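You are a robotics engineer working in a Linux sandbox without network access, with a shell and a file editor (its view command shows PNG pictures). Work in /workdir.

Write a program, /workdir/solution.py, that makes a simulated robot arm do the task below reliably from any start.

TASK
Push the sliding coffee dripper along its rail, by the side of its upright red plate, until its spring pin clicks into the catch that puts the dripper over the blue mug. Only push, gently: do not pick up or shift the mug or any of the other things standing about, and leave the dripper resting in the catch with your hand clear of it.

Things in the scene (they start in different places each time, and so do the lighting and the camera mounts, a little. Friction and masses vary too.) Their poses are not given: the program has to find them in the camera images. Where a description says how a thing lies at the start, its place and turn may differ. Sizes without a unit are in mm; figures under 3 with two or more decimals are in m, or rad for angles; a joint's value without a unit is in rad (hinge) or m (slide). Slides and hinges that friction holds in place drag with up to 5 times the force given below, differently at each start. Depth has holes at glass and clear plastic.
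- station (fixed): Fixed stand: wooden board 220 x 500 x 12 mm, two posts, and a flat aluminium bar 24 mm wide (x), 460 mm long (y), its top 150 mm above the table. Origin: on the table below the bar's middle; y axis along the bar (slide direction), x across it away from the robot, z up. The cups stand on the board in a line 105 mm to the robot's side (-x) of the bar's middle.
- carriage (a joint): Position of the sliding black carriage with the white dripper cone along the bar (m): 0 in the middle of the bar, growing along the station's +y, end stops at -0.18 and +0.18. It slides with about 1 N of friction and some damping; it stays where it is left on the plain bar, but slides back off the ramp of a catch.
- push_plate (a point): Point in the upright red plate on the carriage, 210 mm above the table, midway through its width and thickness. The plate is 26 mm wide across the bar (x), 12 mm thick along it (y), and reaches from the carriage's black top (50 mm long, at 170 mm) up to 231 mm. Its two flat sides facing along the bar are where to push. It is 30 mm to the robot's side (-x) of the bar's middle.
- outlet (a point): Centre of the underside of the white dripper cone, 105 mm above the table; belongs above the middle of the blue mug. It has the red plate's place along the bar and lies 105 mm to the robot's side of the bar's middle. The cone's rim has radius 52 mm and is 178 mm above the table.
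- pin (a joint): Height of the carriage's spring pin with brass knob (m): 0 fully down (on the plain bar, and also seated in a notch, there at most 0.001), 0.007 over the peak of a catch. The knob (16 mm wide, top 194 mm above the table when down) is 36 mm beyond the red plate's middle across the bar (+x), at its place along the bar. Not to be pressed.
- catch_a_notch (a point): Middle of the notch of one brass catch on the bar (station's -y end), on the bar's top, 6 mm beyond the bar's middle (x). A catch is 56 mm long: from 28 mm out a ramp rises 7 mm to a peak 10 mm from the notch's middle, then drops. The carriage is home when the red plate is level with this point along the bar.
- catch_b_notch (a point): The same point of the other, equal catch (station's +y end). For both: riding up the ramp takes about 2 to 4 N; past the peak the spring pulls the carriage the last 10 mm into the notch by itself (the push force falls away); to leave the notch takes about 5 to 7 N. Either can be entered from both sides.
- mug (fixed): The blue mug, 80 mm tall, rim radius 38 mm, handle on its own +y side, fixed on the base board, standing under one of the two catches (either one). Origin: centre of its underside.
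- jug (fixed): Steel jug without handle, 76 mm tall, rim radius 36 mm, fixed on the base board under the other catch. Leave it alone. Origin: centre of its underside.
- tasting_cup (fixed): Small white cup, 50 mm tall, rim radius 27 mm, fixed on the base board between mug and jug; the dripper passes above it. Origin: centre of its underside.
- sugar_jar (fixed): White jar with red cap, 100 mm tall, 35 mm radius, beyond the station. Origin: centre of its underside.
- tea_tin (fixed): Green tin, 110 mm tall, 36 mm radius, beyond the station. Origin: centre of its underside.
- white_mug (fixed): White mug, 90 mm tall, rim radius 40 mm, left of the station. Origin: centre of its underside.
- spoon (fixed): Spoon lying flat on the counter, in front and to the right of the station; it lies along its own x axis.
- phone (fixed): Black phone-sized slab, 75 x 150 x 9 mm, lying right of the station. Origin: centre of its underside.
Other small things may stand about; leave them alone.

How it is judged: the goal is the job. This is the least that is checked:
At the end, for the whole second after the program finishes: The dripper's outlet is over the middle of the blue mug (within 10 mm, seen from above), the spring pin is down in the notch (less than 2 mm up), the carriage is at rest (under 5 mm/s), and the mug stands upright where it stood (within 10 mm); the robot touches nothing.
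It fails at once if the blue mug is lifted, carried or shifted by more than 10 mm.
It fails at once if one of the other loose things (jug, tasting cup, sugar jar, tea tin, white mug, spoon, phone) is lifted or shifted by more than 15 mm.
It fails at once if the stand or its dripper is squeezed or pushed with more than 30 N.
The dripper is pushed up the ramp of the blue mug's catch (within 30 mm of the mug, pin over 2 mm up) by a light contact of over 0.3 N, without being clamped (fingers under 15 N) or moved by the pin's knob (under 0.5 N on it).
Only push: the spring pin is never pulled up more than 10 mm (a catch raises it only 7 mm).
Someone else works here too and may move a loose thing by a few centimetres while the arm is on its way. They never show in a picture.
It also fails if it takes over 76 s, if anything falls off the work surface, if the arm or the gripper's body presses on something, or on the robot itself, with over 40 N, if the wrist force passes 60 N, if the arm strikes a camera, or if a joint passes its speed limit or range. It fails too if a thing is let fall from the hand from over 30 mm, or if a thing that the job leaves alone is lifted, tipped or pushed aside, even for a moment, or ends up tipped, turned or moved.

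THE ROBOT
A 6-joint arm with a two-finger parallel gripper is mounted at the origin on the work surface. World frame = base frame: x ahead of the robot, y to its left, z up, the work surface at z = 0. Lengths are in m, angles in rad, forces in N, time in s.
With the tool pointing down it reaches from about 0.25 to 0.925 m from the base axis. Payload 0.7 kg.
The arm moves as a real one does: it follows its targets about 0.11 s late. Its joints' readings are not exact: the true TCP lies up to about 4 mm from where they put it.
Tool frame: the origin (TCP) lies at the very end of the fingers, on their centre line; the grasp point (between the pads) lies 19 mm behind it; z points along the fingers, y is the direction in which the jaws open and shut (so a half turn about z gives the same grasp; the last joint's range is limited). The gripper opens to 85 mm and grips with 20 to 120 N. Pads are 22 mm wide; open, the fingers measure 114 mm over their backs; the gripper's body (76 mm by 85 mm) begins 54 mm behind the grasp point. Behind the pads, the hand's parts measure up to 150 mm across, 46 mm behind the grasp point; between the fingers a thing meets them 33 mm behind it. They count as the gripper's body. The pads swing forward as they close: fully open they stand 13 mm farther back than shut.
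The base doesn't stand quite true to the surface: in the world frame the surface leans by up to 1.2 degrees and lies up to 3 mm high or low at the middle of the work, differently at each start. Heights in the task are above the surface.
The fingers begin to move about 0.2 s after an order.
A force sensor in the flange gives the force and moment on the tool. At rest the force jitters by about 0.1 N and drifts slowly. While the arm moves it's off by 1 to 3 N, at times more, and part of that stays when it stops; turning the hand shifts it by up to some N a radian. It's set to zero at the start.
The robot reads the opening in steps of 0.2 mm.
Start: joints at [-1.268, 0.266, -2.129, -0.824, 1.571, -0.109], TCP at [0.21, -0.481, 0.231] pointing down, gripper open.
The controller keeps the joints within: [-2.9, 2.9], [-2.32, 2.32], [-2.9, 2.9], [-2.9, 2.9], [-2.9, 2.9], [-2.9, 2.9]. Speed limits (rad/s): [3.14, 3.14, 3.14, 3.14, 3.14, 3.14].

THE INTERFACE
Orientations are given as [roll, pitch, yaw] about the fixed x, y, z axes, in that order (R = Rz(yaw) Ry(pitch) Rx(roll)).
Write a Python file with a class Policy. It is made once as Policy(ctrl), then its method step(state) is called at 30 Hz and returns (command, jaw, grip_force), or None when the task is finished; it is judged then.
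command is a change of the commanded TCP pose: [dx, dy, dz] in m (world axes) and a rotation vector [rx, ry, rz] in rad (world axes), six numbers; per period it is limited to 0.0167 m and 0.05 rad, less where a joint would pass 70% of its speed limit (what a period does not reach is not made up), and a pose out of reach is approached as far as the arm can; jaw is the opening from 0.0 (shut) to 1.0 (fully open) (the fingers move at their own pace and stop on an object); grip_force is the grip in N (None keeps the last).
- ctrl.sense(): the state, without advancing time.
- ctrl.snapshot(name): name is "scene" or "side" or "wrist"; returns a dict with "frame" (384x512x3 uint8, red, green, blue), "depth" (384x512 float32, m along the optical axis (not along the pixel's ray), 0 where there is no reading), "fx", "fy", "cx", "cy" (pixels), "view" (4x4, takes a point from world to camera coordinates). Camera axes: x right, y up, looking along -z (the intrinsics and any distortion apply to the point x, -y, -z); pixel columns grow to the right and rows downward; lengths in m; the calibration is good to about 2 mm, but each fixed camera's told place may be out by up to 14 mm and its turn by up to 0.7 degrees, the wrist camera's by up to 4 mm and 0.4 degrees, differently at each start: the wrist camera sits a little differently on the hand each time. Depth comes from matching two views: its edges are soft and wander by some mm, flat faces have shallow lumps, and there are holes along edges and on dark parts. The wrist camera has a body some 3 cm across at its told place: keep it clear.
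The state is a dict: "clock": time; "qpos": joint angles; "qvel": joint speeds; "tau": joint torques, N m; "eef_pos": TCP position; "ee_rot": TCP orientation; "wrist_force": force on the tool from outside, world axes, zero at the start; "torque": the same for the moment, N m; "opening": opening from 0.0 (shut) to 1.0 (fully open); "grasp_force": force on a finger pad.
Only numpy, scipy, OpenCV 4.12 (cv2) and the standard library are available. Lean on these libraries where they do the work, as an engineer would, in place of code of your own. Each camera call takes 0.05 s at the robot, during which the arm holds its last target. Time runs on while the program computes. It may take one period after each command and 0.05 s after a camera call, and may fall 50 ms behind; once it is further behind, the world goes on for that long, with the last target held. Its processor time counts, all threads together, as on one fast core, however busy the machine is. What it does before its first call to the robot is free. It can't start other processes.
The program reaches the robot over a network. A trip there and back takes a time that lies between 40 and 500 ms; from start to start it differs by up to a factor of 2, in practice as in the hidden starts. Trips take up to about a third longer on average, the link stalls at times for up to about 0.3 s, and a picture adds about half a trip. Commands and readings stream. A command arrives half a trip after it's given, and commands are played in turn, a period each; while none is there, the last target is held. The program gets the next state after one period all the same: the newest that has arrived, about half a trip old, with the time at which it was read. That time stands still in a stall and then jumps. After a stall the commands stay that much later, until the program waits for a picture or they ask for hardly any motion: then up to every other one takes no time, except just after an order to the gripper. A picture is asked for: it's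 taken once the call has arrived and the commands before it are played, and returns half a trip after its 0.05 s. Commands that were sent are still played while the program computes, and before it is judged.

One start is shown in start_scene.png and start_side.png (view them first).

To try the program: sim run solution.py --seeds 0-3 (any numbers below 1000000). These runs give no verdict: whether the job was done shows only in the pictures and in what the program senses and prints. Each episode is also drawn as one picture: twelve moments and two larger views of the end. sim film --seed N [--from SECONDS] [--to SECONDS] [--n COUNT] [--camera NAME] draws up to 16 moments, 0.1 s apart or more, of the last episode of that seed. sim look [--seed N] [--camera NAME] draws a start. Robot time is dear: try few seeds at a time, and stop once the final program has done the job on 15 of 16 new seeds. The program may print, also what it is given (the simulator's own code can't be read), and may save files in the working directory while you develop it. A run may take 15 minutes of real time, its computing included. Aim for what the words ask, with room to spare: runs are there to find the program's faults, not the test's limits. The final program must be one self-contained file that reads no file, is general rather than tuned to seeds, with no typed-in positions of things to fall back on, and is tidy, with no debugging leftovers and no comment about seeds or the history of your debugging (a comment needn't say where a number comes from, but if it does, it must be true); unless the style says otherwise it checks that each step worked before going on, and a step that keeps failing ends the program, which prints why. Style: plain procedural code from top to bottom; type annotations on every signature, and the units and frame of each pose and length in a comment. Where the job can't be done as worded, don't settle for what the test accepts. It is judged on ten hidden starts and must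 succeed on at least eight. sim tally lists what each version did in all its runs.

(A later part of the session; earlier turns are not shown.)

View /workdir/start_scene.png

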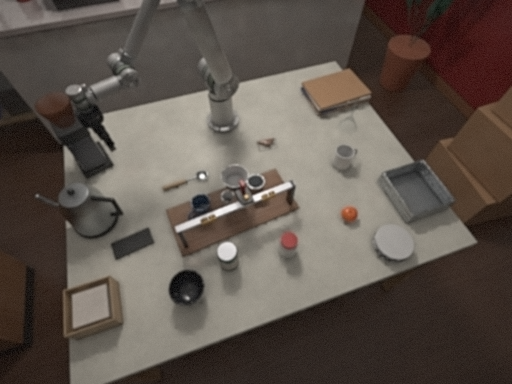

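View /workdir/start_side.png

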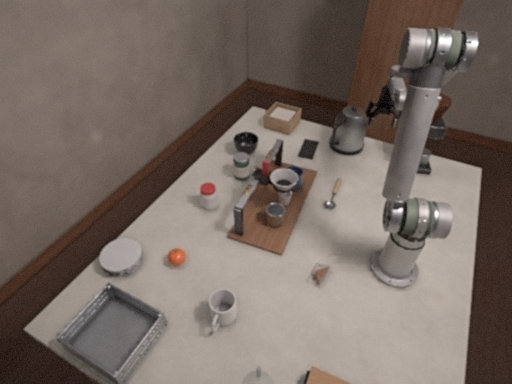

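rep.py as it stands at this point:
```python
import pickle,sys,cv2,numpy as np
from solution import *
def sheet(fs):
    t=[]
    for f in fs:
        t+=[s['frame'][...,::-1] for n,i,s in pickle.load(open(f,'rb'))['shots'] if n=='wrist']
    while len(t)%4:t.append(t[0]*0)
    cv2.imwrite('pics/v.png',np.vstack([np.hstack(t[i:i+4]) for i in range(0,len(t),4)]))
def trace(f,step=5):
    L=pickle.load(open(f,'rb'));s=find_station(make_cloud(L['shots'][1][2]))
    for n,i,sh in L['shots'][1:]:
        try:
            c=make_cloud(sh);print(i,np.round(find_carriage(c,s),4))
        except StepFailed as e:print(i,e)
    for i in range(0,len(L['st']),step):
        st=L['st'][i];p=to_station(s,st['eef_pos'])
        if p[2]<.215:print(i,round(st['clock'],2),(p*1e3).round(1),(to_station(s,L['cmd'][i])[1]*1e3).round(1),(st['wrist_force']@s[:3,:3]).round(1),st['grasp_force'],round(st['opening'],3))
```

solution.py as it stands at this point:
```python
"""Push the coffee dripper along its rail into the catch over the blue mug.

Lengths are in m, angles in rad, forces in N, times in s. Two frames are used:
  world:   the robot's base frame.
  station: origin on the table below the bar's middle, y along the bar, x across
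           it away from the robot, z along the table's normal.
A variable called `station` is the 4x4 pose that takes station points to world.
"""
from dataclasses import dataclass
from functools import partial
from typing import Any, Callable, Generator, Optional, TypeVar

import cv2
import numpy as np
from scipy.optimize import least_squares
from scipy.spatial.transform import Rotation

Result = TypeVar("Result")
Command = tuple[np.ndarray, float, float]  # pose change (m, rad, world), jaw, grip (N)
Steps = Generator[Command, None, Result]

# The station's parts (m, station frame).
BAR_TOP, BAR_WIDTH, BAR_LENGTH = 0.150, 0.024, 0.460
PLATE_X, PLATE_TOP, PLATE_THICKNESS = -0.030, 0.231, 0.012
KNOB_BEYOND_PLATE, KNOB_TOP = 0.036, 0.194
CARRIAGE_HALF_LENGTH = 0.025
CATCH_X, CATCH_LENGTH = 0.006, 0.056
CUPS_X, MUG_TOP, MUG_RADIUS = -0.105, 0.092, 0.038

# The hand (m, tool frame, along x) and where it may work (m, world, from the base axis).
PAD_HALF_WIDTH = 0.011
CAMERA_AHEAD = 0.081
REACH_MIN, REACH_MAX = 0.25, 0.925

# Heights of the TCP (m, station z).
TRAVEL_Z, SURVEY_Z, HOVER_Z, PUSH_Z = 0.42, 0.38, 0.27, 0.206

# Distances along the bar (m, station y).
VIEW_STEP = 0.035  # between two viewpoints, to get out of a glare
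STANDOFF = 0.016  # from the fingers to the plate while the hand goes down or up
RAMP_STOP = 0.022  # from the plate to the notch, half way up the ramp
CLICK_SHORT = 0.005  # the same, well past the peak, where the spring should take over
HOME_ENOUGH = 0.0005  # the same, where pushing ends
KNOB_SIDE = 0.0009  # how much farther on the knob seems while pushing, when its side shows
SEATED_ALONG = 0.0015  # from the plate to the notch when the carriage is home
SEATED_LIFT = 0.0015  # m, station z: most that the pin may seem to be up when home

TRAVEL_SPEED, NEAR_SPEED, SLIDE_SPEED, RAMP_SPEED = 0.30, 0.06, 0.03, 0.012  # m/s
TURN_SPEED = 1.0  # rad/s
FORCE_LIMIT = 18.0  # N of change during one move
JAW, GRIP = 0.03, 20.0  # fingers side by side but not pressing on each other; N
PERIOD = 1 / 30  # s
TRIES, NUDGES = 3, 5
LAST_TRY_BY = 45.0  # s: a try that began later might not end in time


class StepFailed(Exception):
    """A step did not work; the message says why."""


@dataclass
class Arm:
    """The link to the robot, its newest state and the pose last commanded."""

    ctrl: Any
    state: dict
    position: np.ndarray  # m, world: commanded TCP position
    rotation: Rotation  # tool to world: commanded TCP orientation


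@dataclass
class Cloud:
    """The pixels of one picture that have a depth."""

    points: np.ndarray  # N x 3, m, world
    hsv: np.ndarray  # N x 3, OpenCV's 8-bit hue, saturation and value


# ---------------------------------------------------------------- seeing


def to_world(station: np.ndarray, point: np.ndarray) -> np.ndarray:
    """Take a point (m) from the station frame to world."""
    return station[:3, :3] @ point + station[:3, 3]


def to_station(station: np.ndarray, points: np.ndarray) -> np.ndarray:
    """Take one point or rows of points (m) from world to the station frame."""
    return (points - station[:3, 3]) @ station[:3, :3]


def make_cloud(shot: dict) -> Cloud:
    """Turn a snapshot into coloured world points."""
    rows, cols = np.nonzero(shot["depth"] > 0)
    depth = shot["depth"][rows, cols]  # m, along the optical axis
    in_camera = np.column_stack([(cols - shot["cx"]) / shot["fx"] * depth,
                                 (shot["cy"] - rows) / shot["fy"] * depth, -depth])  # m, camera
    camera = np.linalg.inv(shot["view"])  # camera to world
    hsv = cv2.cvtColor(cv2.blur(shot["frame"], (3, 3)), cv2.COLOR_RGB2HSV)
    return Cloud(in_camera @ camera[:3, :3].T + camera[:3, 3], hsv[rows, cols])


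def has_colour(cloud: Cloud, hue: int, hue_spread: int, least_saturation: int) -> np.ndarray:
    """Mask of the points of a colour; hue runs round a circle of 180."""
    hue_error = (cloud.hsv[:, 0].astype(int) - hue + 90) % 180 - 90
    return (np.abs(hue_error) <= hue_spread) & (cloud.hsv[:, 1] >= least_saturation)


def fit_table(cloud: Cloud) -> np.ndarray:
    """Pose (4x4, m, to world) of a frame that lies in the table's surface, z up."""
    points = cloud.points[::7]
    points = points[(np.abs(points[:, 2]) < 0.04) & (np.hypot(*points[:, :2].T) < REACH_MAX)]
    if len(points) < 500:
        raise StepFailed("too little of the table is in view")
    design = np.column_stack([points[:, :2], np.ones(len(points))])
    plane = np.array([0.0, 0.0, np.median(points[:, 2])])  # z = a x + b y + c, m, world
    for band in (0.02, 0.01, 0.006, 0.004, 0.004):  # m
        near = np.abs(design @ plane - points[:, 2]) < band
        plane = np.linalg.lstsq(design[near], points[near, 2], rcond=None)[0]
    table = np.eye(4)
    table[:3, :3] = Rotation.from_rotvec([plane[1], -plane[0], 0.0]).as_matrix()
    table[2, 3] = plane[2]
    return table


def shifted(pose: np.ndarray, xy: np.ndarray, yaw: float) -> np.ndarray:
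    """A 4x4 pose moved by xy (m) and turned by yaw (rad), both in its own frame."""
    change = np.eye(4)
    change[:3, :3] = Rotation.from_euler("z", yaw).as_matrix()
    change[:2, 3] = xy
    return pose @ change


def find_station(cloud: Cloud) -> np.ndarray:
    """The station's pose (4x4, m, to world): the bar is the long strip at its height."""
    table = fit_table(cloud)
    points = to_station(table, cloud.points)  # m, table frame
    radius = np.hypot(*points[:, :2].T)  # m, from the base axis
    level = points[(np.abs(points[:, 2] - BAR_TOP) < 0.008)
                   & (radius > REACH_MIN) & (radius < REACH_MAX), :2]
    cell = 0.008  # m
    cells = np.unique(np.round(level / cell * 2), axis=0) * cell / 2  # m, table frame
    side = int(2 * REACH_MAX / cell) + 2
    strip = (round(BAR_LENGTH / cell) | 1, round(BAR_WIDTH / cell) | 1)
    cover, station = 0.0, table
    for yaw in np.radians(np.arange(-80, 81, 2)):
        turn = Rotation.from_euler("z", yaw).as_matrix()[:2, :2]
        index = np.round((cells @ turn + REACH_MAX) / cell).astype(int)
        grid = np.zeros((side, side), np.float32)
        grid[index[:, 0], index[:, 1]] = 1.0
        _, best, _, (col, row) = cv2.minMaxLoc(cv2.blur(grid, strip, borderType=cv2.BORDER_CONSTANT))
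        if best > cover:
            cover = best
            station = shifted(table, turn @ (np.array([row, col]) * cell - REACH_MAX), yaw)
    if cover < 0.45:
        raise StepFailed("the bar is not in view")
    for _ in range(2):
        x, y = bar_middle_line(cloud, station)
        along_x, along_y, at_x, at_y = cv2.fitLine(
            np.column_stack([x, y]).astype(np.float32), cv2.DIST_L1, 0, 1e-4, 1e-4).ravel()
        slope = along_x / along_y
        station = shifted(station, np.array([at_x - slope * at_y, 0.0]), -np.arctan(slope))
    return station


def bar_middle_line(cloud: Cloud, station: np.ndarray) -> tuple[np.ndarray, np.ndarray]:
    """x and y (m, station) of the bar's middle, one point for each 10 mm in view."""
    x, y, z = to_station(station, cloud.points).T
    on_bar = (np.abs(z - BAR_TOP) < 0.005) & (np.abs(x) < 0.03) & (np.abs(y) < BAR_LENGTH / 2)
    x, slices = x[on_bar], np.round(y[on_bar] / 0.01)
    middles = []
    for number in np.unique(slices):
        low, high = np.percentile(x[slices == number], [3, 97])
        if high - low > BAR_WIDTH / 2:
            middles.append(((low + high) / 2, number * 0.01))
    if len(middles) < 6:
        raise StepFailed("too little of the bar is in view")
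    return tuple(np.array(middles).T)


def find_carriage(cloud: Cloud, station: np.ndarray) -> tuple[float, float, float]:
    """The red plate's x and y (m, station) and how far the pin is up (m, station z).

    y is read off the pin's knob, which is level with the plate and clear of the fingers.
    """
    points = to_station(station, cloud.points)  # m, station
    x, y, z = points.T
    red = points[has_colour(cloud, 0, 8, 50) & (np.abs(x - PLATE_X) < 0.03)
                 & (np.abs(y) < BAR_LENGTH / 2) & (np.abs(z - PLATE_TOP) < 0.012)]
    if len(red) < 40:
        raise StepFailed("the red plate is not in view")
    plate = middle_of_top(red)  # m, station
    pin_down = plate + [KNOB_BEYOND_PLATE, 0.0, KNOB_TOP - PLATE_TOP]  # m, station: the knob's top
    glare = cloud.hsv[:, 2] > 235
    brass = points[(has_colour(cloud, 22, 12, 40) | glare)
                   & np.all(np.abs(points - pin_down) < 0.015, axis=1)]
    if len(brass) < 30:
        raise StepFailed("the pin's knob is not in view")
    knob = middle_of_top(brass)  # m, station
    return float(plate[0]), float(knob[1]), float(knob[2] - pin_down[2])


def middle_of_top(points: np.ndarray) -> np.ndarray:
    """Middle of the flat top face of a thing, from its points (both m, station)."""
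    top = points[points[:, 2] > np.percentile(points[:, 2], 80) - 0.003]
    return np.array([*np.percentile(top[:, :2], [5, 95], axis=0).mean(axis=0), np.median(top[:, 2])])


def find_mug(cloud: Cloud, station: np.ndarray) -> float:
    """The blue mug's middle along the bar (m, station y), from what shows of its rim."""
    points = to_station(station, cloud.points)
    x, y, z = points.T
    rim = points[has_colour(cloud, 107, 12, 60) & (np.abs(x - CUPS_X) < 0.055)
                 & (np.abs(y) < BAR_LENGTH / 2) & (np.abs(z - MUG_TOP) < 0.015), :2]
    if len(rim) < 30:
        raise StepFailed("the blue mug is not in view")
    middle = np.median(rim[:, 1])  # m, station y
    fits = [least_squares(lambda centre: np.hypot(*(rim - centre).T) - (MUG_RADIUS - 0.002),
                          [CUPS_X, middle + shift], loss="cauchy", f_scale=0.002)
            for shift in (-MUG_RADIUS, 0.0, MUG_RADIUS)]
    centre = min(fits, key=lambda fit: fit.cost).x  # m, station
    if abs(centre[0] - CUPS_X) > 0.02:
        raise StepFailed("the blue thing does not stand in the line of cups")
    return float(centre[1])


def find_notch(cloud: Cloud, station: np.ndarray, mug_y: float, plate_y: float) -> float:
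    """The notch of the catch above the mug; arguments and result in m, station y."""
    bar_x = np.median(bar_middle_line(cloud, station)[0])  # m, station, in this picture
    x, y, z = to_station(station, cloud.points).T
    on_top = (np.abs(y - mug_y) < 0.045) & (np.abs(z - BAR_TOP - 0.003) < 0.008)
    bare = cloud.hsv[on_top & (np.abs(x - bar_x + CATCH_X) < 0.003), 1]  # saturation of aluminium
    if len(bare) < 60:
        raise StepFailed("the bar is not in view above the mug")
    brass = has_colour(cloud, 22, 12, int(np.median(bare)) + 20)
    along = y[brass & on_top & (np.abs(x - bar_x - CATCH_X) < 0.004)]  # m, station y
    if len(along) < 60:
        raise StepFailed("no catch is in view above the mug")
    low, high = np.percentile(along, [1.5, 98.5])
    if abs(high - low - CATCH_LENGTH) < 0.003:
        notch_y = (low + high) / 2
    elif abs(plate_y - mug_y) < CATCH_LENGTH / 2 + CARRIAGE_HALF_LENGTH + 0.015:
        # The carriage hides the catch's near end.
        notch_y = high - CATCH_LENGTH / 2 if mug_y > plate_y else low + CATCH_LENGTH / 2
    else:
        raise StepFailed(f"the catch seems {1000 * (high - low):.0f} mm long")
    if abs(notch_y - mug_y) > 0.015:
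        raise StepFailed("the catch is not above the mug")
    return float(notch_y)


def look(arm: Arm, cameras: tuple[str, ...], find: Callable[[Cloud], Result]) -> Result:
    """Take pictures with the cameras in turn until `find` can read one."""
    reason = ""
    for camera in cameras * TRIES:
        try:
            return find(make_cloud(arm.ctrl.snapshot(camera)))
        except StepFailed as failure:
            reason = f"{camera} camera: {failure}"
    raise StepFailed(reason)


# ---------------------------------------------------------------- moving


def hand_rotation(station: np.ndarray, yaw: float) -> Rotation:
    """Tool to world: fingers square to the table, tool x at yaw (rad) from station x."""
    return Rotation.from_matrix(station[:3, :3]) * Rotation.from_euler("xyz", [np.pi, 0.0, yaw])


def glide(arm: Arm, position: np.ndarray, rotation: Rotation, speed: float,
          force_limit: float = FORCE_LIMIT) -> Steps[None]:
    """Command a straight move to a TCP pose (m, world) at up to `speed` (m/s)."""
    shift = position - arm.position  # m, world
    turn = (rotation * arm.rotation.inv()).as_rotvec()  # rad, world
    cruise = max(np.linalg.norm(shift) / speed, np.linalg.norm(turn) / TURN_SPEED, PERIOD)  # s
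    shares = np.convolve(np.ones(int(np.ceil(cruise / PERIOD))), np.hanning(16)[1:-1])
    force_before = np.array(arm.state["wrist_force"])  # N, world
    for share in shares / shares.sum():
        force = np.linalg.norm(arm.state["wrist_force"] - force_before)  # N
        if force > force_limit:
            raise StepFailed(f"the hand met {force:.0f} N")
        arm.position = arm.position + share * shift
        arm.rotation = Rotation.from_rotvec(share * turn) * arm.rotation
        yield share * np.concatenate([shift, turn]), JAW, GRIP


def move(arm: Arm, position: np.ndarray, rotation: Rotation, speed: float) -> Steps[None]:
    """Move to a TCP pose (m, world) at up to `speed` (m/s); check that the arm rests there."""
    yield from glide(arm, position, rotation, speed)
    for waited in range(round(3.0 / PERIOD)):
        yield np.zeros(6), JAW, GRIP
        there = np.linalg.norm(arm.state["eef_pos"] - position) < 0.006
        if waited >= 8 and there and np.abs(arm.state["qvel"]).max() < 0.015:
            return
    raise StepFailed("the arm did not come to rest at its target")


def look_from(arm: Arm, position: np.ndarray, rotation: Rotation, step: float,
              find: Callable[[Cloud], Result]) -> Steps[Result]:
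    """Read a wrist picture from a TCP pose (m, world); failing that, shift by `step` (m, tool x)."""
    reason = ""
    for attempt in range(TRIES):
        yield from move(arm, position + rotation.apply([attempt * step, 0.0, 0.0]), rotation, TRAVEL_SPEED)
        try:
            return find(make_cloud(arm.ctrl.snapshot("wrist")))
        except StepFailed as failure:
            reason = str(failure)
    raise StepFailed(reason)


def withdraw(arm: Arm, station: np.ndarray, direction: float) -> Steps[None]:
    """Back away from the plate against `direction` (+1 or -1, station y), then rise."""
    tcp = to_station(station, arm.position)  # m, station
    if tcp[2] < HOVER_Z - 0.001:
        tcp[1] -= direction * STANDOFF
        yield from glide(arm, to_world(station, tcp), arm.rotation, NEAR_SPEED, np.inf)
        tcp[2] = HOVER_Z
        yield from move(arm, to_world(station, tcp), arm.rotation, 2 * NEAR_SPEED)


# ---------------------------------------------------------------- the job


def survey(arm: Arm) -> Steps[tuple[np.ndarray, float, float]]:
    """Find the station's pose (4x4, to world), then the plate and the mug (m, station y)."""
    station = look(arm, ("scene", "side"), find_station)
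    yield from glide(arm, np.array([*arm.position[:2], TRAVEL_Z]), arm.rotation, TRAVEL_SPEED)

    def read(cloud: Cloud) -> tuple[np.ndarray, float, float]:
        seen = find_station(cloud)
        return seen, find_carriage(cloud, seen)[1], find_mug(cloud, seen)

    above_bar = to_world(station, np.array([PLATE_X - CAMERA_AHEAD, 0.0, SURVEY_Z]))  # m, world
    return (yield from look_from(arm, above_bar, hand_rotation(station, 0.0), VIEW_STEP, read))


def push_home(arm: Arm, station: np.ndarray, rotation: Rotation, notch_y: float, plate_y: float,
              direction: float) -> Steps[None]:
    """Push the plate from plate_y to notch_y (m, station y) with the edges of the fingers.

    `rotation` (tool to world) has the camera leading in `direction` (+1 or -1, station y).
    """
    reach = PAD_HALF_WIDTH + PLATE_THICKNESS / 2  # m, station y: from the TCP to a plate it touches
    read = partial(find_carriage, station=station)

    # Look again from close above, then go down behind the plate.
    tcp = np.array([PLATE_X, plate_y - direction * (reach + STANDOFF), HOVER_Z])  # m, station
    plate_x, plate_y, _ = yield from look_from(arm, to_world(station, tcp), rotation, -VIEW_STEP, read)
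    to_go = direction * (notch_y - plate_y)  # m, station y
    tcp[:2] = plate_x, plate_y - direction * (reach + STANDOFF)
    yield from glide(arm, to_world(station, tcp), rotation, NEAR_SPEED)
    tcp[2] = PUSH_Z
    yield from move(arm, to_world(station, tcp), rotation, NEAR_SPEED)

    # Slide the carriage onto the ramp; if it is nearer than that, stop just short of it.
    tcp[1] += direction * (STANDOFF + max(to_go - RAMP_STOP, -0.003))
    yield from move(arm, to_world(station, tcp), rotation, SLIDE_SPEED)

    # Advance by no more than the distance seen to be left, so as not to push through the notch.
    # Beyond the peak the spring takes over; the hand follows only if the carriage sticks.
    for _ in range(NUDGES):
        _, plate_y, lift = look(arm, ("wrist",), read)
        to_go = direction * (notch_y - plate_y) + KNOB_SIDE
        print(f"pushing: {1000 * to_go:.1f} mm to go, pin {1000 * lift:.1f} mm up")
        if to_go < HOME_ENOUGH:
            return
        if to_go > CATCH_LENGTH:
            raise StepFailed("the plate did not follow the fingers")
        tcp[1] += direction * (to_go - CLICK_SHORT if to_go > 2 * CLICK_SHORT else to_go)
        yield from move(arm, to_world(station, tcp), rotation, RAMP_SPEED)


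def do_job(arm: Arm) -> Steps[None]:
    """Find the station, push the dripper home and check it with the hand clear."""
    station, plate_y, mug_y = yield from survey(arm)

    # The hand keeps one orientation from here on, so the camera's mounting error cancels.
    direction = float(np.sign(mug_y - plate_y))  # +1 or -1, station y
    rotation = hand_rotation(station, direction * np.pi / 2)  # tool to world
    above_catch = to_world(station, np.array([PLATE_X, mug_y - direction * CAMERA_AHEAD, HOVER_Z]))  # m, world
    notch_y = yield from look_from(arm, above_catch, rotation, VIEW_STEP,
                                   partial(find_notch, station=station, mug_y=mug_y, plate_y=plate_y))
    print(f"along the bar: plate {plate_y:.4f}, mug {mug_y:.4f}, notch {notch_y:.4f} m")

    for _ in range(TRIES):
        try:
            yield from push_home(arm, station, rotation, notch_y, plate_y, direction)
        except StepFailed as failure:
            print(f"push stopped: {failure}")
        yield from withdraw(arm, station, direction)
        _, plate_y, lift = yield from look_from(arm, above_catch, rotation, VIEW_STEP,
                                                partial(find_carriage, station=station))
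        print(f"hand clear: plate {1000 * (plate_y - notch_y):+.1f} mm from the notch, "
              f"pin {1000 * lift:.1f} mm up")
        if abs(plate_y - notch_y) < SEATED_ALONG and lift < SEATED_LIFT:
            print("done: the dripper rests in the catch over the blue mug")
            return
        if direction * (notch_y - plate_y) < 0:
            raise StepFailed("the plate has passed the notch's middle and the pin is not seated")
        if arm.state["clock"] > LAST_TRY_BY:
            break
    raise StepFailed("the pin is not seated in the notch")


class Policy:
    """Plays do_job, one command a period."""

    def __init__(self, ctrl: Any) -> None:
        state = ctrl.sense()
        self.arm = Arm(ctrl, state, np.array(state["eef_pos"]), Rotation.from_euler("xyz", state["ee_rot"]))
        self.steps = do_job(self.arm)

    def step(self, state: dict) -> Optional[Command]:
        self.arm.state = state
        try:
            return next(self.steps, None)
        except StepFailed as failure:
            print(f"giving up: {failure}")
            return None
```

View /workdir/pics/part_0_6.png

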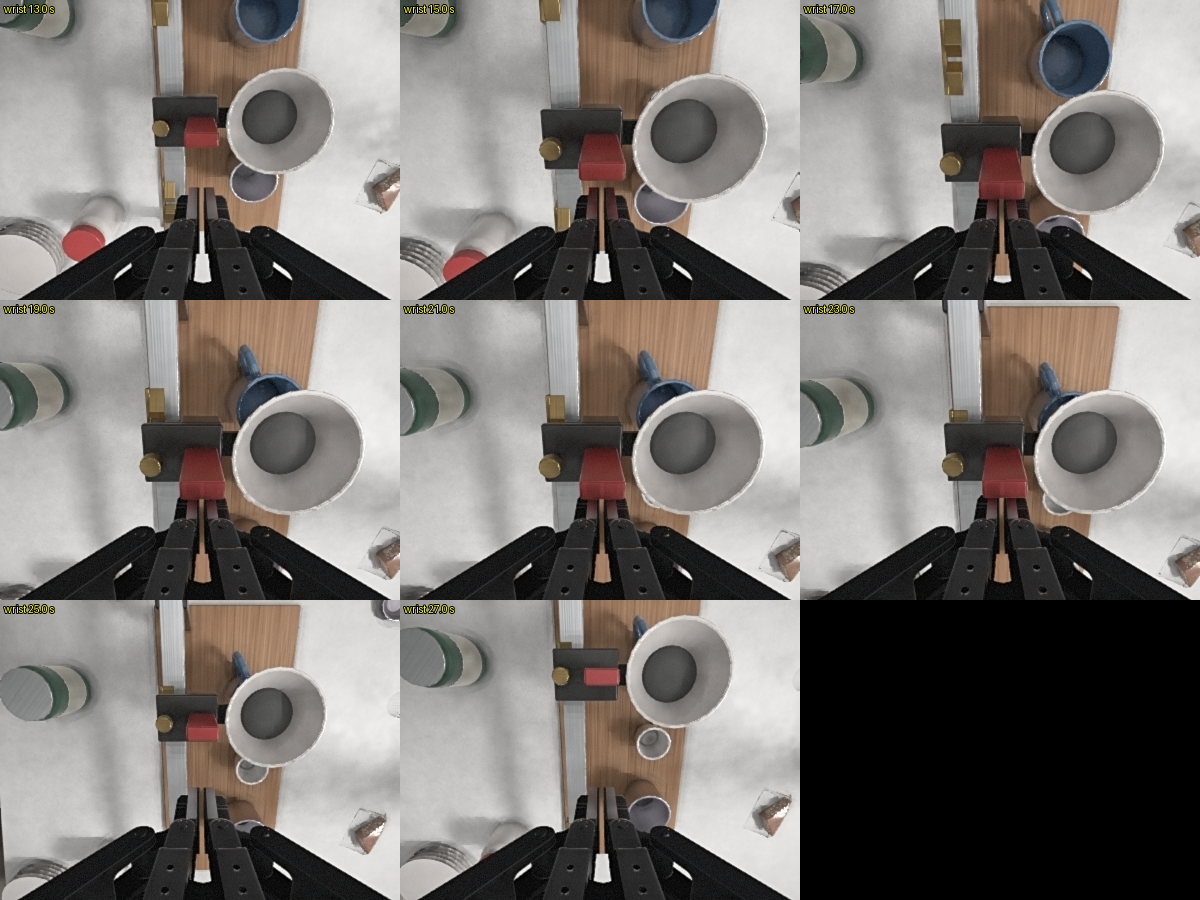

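```bash
cd /workdir; python3 - <<'E'
s=open('solution.py').read()
def rep(a,b,n=1):
    global s
    assert s.count(a)==n,(a,s.count(a))
    s=s.replace(a,b)
rep('''    above_catch = to_world(station, np.array([PLATE_X, mug_y - direction * CAMERA_AHEAD, HOVER_Z]))  # m, world
''','''    tcp = np.array([PLATE_X, mug_y - direction * CAMERA_AHEAD, HOVER_Z])  # m, station
    above_catch = to_world(station, tcp)  # m, world: the TCP when the camera is above the catch
''')
rep("    x, y, z = to_station(station, cloud.points).T\n","    x, y, z = to_station(station, cloud.points).T  # m, station\n",2)
rep("    points = to_station(station, cloud.points)\n","    points = to_station(station, cloud.points)  # m, station\n")
rep("    points = cloud.points[::7]\n","    points = cloud.points[::7]  # m, world\n")
rep("+ KNOB_SIDE\n","+ KNOB_SIDE  # m, station y\n")
rep("[1.5, 98.5])\n","[1.5, 98.5])  # m, station y: the catch's ends\n")
rep("[3, 97])\n","[3, 97])  # m, station x: the bar's edges\n")
rep("    cell = 0.008  # m\n","\n    # Seen from above, lay a strip of the bar's size where it covers the most occupied cells.\n    cell = 0.008  # m\n")
rep('''        raise StepFailed("the bar is not in view")
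''','''        raise StepFailed("the bar is not in view")

    # Refine the turn and the place across the bar with a line through its middle.
''')
rep("that the pin may seem to be up when home\n\n","that the pin may seem to be up when home\n\n")
rep("VIEW_STEP = 0.035  # between two viewpoints, to get out of a glare\n","")
rep("# Heights of the TCP","VIEW_STEP = 0.035  # m, tool x: between two viewpoints, to get out of a glare\n\n# Heights of the TCP")
open('solution.py','w').write(s)
t=s.replace("    if cover < 0.45","    print('cover %.2f'%cover,end=' ')\n    if cover < 0.45").replace("    if len(rim) < 30","    print('rim',len(rim),end=' ')\n    if len(rim) < 30").replace("    if abs(high - low - CATCH","    print('len %.1f'%(1e3*(high-low)),end=' ')\n    if abs(high - low - CATCH").replace("    if len(brass) < 30","    print('red/knob',len(red),len(brass),end=' ')\n    if len(brass) < 30")
open('/tmp/chk.py','w').write(t)
import sys,glob,pickle;sys.path.insert(0,'/tmp')
from chk import *
for f in sorted(glob.glob('data/r_*')):
    S=[make_cloud(x[2]) for x in pickle.load(open(f,'rb'))['shots'][:3]]
    s0=find_station(S[0]);s=find_station(S[1]);m=find_mug(S[1],s);p=find_carriage(S[1],s);find_notch(S[2],s,m,p[1]);print(s[:2,3].round(3),(s0-s)[:2,3].round(3),np.degrees(np.arctan2(s[1,0],s[0,0])).round())
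E
sim run solution.py --seeds 100-103
```

```text
cover 0.86 cover 0.90 rim 380 red/knob 408 278 len 55.4 [0.598 0.107] [ 0.01  -0.008] 0.0
cover 0.85 cover 0.92 rim 287 red/knob 393 225 len 56.3 [0.617 0.028] [-0.001 -0.006] 11.0
cover 0.84 cover 0.90 rim 339 red/knob 413 249 len 56.2 [0.683 0.003] [-0.006  0.015] 5.0
cover 0.82 cover 0.92 rim 358 red/knob 422 245 len 55.9 [0.583 0.151] [-0.009 -0.016] 2.0
cover 0.84 cover 0.90 rim 304 red/knob 368 227 len 54.9 [ 0.629 -0.002] [-0.018 -0.005] -9.0
cover 0.82 cover 0.89 rim 311 red/knob 390 247 len 55.3 [0.513 0.121] [-0.01  -0.001] -3.0
cover 0.78 cover 0.90 rim 275 red/knob 330 231 len 55.0 [0.611 0.068] [0.001 0.   ] 12.0
cover 0.79 cover 0.92 rim 215 red/knob 419 242 len 55.9 [0.588 0.054] [ 0.003 -0.004] 11.0
seed 100: ran (10.77 s)
  peaks (forces smoothed over 0.04 s; joint_speed as a share of its limit): {'wrist_N': 1.6, 'joint_speed': 0.29}
  printed:
    giving up: the blue mug is not in view
seed 101: ran (26.87 s)
  peaks (forces smoothed over 0.04 s; joint_speed as a share of its limit): {'wrist_N': 9.52, 'joint_speed': 0.3}
  printed:
    along the bar: plate 0.0254, mug 0.1003, notch 0.1033 m
    pushing: 24.1 mm to go, pin 1.2 mm up
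    pushing: 4.3 mm to go, pin 3.0 mm up
    pushing: 0.5 mm to go, pin -0.2 mm up
    hand clear: plate -0.6 mm from the notch, pin 0.2 mm up
    done: the dripper rests in the catch over the blue mug
seed 102: ran (27.06 s, 0.05 s of it while the program computed)
  peaks (forces smoothed over 0.04 s; joint_speed as a share of its limit): {'wrist_N': 5.89, 'joint_speed': 0.3}
  printed:
    along the bar: plate 0.0046, mug 0.1041, notch 0.1074 m
    pushing: 20.8 mm to go, pin 2.7 mm up
    pushing: -0.1 mm to go, pin -0.4 mm up
    hand clear: plate +0.1 mm from the notch, pin -0.3 mm up
    done: the dripper rests in the catch over the blue mug
seed 103: ran (27.79 s)
  peaks (forces smoothed over 0.04 s; joint_speed as a share of its limit): {'wrist_N': 10.07, 'joint_speed': 0.32}
  printed:
    along the bar: plate -0.0079, mug -0.1290, notch -0.1265 m
    pushing: 24.1 mm to go, pin 0.9 mm up
    pushing: 3.8 mm to go, pin 2.8 mm up
    pushing: 0.2 mm to go, pin -0.2 mm up
    hand clear: plate +0.3 mm from the notch, pin 0.4 mm up
    done: the dripper rests in the catch over the blue mug
seed 100 drawn, picture: /workdir/pics/film_19_100.png
seed 101 drawn, picture: /workdir/pics/film_19_101.png
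seed 102 drawn, picture: /workdir/pics/film_19_102.png
seed 103 drawn, picture: /workdir/pics/film_19_103.png
4 run
```

View /workdir/pics/film_19_100.png

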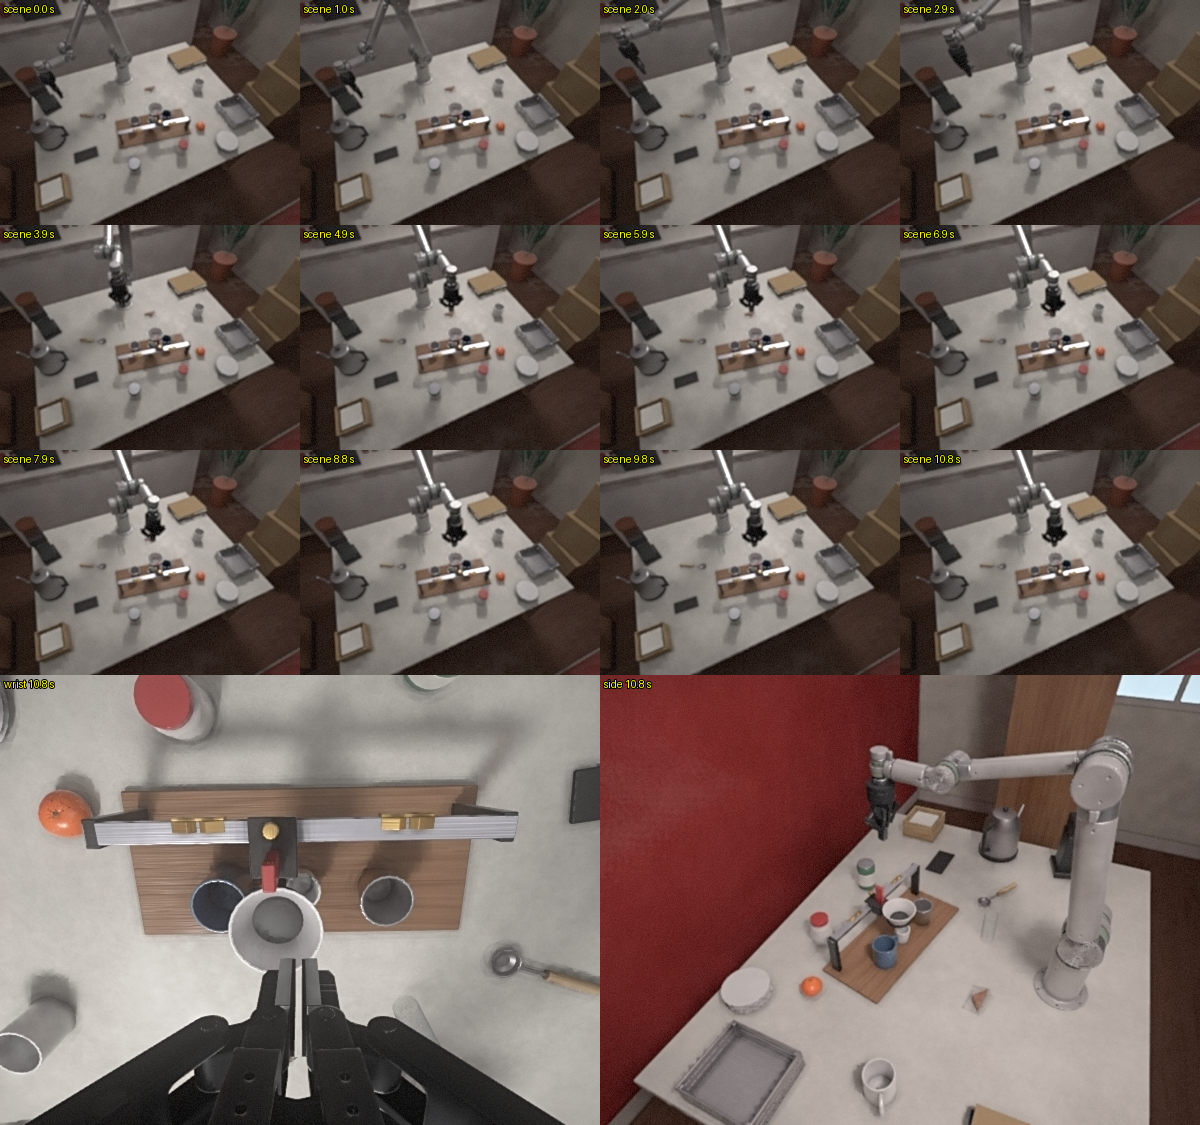

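```bash
cd /workdir; cat solution.py logger.txt > dev.py; sim run dev.py --seeds 100; python3 - <<'E'
from rep import *
import glob
for f in sorted(glob.glob('data/r_*')):
    L=pickle.load(open(f,'rb'));c=make_cloud(L['shots'][1][2]);s=find_station(c);x,y,z=to_station(s,c.points).T
    line=(abs(x-CUPS_X)<.05)&(abs(y)<.23)&(z>.005)&(z<.105)
    print(f,end=' ')
    for S in(30,45,60):
        b=line&has_colour(c,110,15,S);print(S,(b&(y>0)).sum(),(b&(y<0)).sum(),end=' | ')
    b=line&has_colour(c,110,15,30);m=np.sign(np.median(y[b]));print(np.median(c.hsv[b],0),np.percentile(z[line&(abs(y-np.median(y[b]))<.04)],[90,97]).round(3), 'other',np.percentile(c.hsv[line&(y*m<-.07)&(z>.03)],[50,90],axis=0).ravel())
E
```

```text
seed 100: ran (10.77 s)
  peaks (forces smoothed over 0.04 s; joint_speed as a share of its limit): {'wrist_N': 1.6, 'joint_speed': 0.29}
  printed:
    giving up: the blue mug is not in view
    data/r_23241.pkl
seed 100 drawn, picture: /workdir/pics/film_20_100.png
1 run
data/r_18667.pkl 30 2571 0 | 45 2419 0 | 60 2231 0 | [106.  98.  69.] [0.084 0.089] other [113.  21.  86. 130.  40. 195.]
data/r_20669.pkl 30 2333 0 | 45 2166 0 | 60 1962 0 | [108.  89.  70.] [0.084 0.089] other [150.   14.   73.  169.   42.  127.5]
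data/r_20895.pkl 30 0 2443 | 45 0 2278 | 60 0 2082 | [106.  92.  68.] [0.083 0.088] other [ 11.   8.  81. 165.  43. 157.]
data/r_21016.pkl 30 0 2593 | 45 0 2432 | 60 0 2190 | [107.  92.  79.] [0.083 0.088] other [138.  21.  65. 150.  36. 200.]
data/r_21706.pkl 30 2197 0 | 45 2061 0 | 60 1952 0 | [107.  91.  71.] [0.084 0.089] other [150.  17.  90. 169.  41. 172.]
data/r_23117.pkl 30 2260 0 | 45 2085 0 | 60 1901 0 | [108.  95.  83.] [0.084 0.089] other [ 10.   4.  78.  60.  33. 133.]
data/r_23241.pkl 30 498 0 | 45 46 0 | 60 0 0 | [113.  35.  64.] [0.082 0.088] other [  5.   16.   82.   11.   57.1 134. ]
data/r_23798.pkl 30 0 2367 | 45 0 2188 | 60 0 1797 | [107.  88.  74.] [0.082 0.088] other [138.   16.   93.  162.   48.2 165. ]
data/r_24200.pkl 30 1456 0 | 45 1088 0 | 60 730 0 | [110.  60.  67.] [0.085 0.089] other [  6.  10.  90.  11.  55. 142.]
```

```bash
cd /workdir; python3 - <<'E'
from rep import *
import glob
t=[]
for f in sorted(glob.glob('data/r_*')):
    L=pickle.load(open(f,'rb'));sh=L['shots'][1][2];s=find_station(make_cloud(sh));print(f,end=' ')
    t.append(cv2.resize(sh['frame'][20:212,100:420,::-1],None,fx=2,fy=2))
    for k in(0,1):
        sh=L['shots'][k][2];c=make_cloud(sh);x,y,z=to_station(s,c.points).T
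        rgb=cv2.blur(sh['frame'],(3,3))[sh['depth']>0].astype(float)
        line=(abs(x-CUPS_X)<.04)&(abs(y)<.19)&(abs(y)>.06)&(z>.03)&(z<.105)
        for sg in(1,-1):
            m=line&(y*sg>0);b=(rgb[m,2]-rgb[m,0])/(rgb[m,2]+rgb[m,0]);print(m.sum(),np.percentile(b,[50,85]).round(2) if m.any() else '',end=' ')
        print(end=' || ')
    print()
cv2.imwrite('pics/v.png',np.vstack([np.hstack(t[i:i+3]) for i in range(0,9,3)]))
E
```

View /workdir/pics/v.png

```text
data/r_18667.pkl 224 [0.05 0.12] 201 [-0.04  0.01]  || 1969 [0.17 0.28] 1467 [0.04 0.05]  || 
data/r_20669.pkl 175 [0.08 0.24] 200 [-0.06 -0.03]  || 1575 [0.18 0.28] 1511 [-0.01  0.  ]  || 
data/r_20895.pkl 180 [-0.1  -0.01] 271 [0.08 0.23]  || 1205 [-0.01  0.  ] 1903 [0.14 0.23]  || 
data/r_21016.pkl 197 [-0.03  0.  ] 260 [0.09 0.23]  || 1462 [0.01 0.02] 1958 [0.15 0.26]  || 
data/r_21706.pkl 282 [-0.04  0.05] 205 [-0.08 -0.03]  || 1770 [0.15 0.25] 1410 [0.   0.01]  || 
data/r_23117.pkl 225 [0.07 0.13] 197 [-0.04 -0.02]  || 1741 [0.15 0.29] 1365 [-0.01  0.  ]  || 
data/r_23241.pkl 206 [0.05 0.27] 299 [-0.04 -0.02]  || 1162 [0.05 0.08] 1448 [-0.03 -0.03]  || 
data/r_23798.pkl 166 [-0.05 -0.02] 281 [0.01 0.06]  || 1517 [0.01 0.01] 2012 [0.12 0.27]  || 
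data/r_24200.pkl 134 [0.01 0.19] 241 [-0.05  0.01]  || 1267 [0.15 0.19] 1546 [-0.02 -0.01]  ||
```

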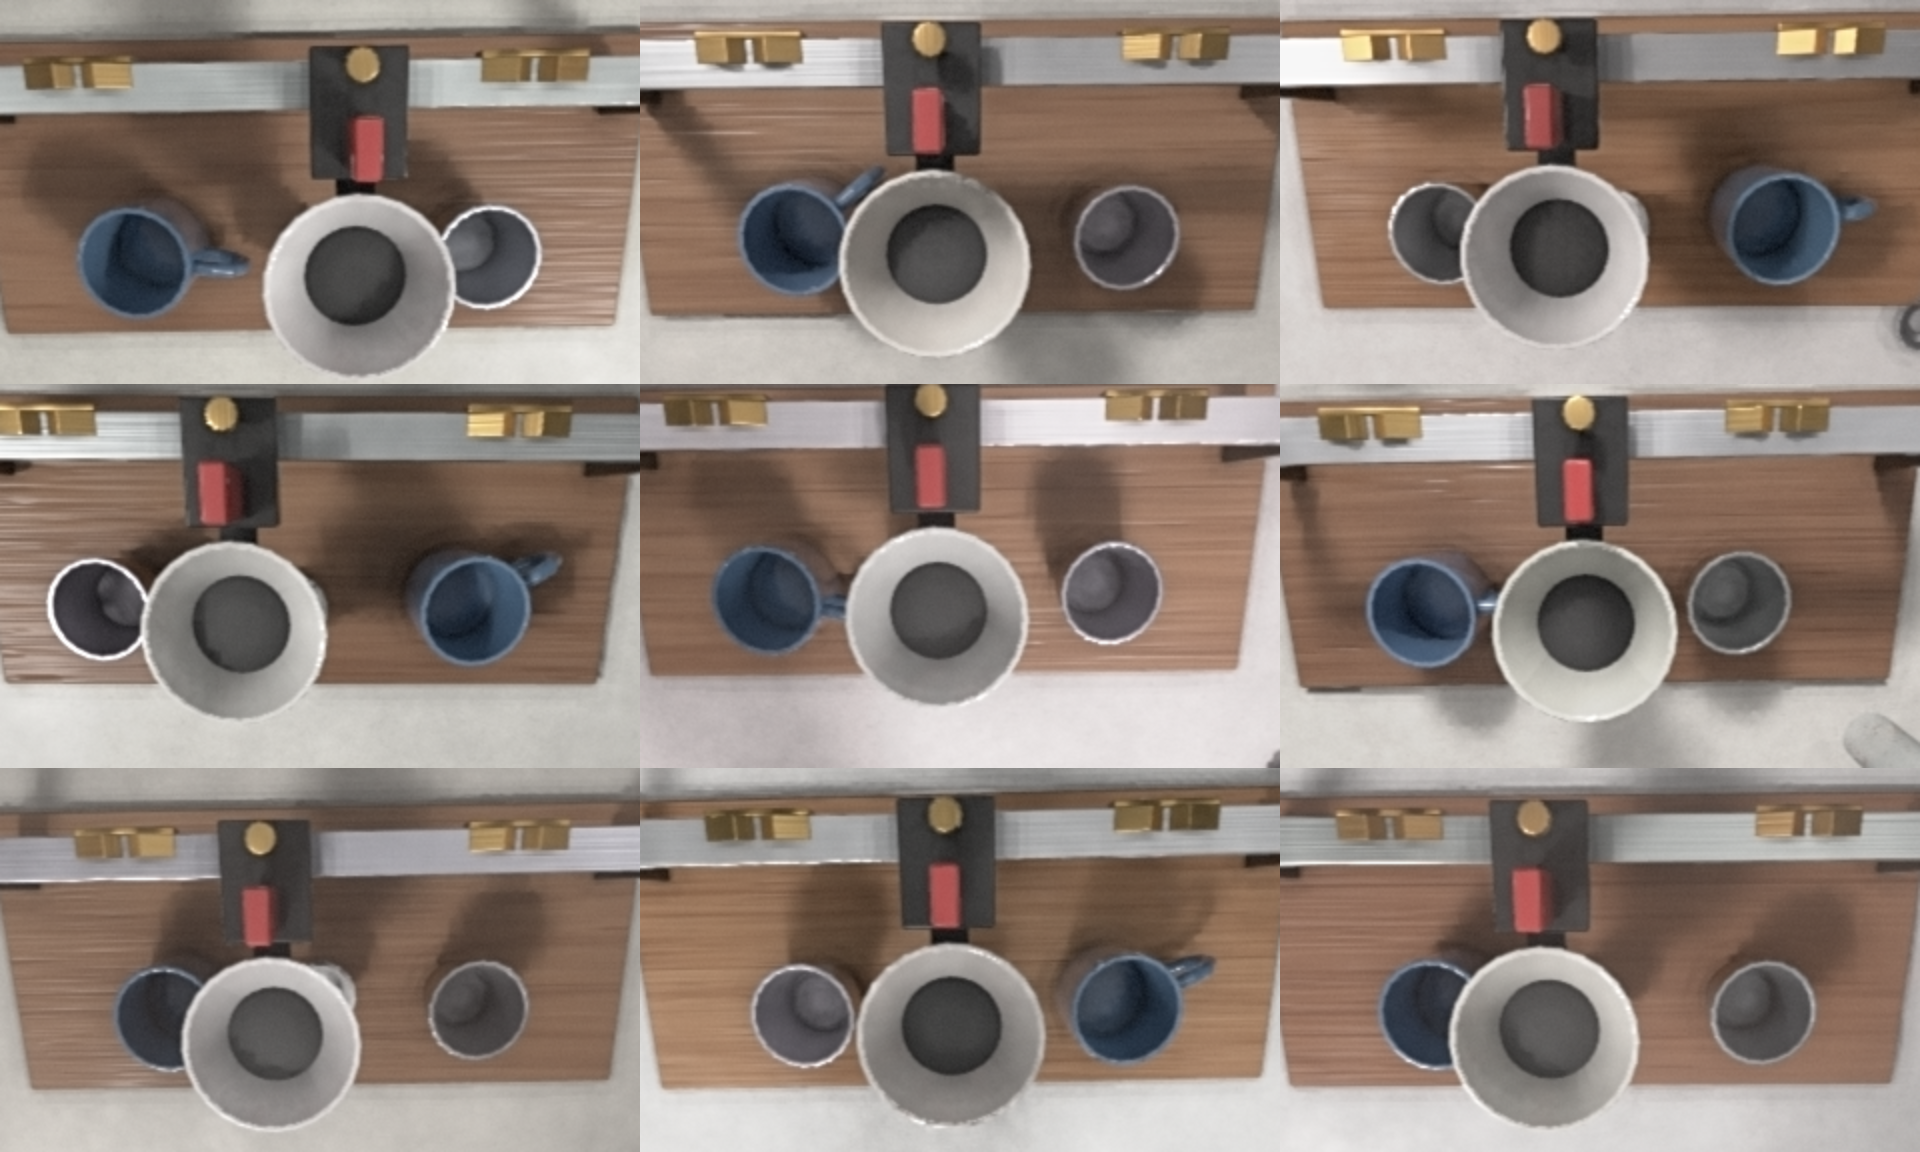

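```bash
cd /workdir; python3 - <<'E'
s=open('solution.py').read()
def rep(a,b,n=1):
    global s
    assert s.count(a)==n,(a,s.count(a))
    s=s.replace(a,b)
def between(a,b,new):
    global s
    i=s.index(a);j=s.index(b,i);s=s[:i]+new+s[j:]
rep("CUPS_X, MUG_TOP, MUG_RADIUS = -0.105, 0.092, 0.038","CUPS_X, RIM_Z, RIM_RADIUS = -0.105, 0.090, 0.036  # mug and jug alike, within 2 mm")
rep("saturation and value\n","saturation and value\n    blueness: np.ndarray  # N, (blue - red) / (blue + red)\n")
between("    hsv = cv2.cvtColor(cv2.blur","\n\ndef has_colour",'''    frame = cv2.blur(shot["frame"], (3, 3))
    red, _, blue = frame[rows, cols].astype(float).T
    return Cloud(in_camera @ camera[:3, :3].T + camera[:3, 3],
                 cv2.cvtColor(frame, cv2.COLOR_RGB2HSV)[rows, cols], (blue - red) / (blue + red + 1))
''')
between("def find_mug","def find_notch",'''def find_cup(cloud: Cloud, station: np.ndarray, side: int) -> tuple[float, float]:
    """Middle (m, station y) and blueness of the tall cup on one side (+1 or -1, station y)."""
    points = to_station(station, cloud.points)  # m, station
    x, y, z = points.T
    in_line = (np.abs(x - CUPS_X) < 0.05) & (side * y > 0) & (side * y < BAR_LENGTH / 2)
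    rim = points[in_line & (np.abs(z - RIM_Z) < 0.01), :2]  # m, station
    if len(rim) < 40:
        raise StepFailed("a cup's rim is not in view")
    fits = [least_squares(lambda centre: np.hypot(*(rim - centre).T) - RIM_RADIUS,
                          [CUPS_X, np.median(rim[:, 1]) + shift], loss="cauchy", f_scale=0.002)
            for shift in (-RIM_RADIUS, 0.0, RIM_RADIUS)]
    centre = min(fits, key=lambda fit: fit.cost).x  # m, station
    body = (np.hypot(x - centre[0], y - centre[1]) < RIM_RADIUS) & (z < RIM_Z + 0.01)
    if abs(centre[0] - CUPS_X) > 0.015 or body.sum() < 100:
        raise StepFailed("a rim does not lie in the line of cups")
    return float(centre[1]), float(np.percentile(cloud.blueness[body], 75))


def find_mug(cloud: Cloud, station: np.ndarray) -> float:
    """The mug's middle (m, station y). Lighting shifts colours, so it is the bluer of the two cups."""
    (first_y, first_blue), (second_y, second_blue) = (find_cup(cloud, station, side) for side in (1, -1))
    if abs(first_blue - second_blue) < 0.035:
        raise StepFailed("neither cup is clearly the blue one")
    return first_y if first_blue > second_blue else second_y


''')
rep("cloud.hsv[on_top & (np.abs(x - bar_x + CATCH_X) < 0.003), 1]  # saturation of aluminium","cloud.blueness[on_top & (np.abs(x - bar_x + CATCH_X) < 0.003)]  # of the aluminium")
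rep("brass = has_colour(cloud, 22, 12, int(np.median(bare)) + 20)","brass = cloud.blueness < np.median(bare) - 0.05")
open('solution.py','w').write(s)
t=s.replace("    if len(rim) < 40","    print('rim',len(rim),end=' ')\n    if len(rim) < 40").replace("    if abs(high - low - CATCH","    print('len %.1f'%(1e3*(high-low)),end=' ')\n    if abs(high - low - CATCH").replace("    if abs(first_blue","    print('blue %.2f %.2f'%(first_blue,second_blue),end=' ')\n    if abs(first_blue").replace("    if abs(centre[0]","    print(centre.round(4),end=' ')\n    if abs(centre[0]")
open('/tmp/chk.py','w').write(t)
import sys,glob,pickle;sys.path.insert(0,'/tmp')
from chk import *
for f in sorted(glob.glob('data/r_*')):
    S=[make_cloud(x[2]) for x in pickle.load(open(f,'rb'))['shots'][:4]]
    s=find_station(S[1]);m=find_mug(S[1],s);p=find_carriage(S[1],s);print(f[7:12],[round(find_notch(S[k],s,m,p[1]),4) for k in(1,2)])
    if '23241' in f:
        for k in(2,3):s=find_station(S[k]);print('    ',find_mug(S[k],s))
E
```

```text
rim 624 [-0.1061  0.1141] rim 390 [-0.105  -0.1181] blue 0.28 0.04 len 56.4 len 55.5 18667 [0.1166, 0.1148]
rim 539 [-0.105   0.1026] rim 388 [-0.1043 -0.1163] blue 0.27 0.00 len 55.9 len 55.7 20669 [0.1044, 0.1036]
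rim 284 [-0.1048  0.117 ] rim 581 [-0.1018 -0.1092] blue -0.01 0.26 len 57.7 len 55.9 20895 [-0.1099, -0.108]
rim 349 [-0.1041  0.1283] rim 568 [-0.1051 -0.1238] blue 0.02 0.26 len 56.7 len 56.6 21016 [-0.1245, -0.1277]
rim 590 [-0.1053  0.1234] rim 339 [-0.103  -0.1125] blue 0.24 0.00 len 56.1 len 54.9 21706 [0.1241, 0.1233]
rim 585 [-0.1057  0.1193] rim 322 [-0.1012 -0.0957] blue 0.28 0.00 len 56.0 len 55.3 23117 [0.1207, 0.1188]
rim 362 [-0.1037  0.1083] rim 328 [-0.1004 -0.1065] blue 0.07 -0.03 len 56.8 len 57.2 23241 [0.1094, 0.1095]
rim 344 [-0.1035  0.108 ] rim 314 [-0.1025 -0.1079] blue 0.07 -0.03      0.10801400450963375
rim 386 [-0.1036  0.1075] rim 318 [-0.1034 -0.1075] blue 0.06 -0.03      0.10749032642810254
rim 367 [-0.1043  0.1027] rim 567 [-0.1054 -0.1123] blue 0.01 0.27 len 55.2 len 54.9 23798 [-0.1114, -0.1122]
rim 439 [-0.1056  0.1036] rim 402 [-0.1059 -0.115 ] blue 0.17 -0.01 len 57.1 len 55.3 24200 [0.1045, 0.099]
```

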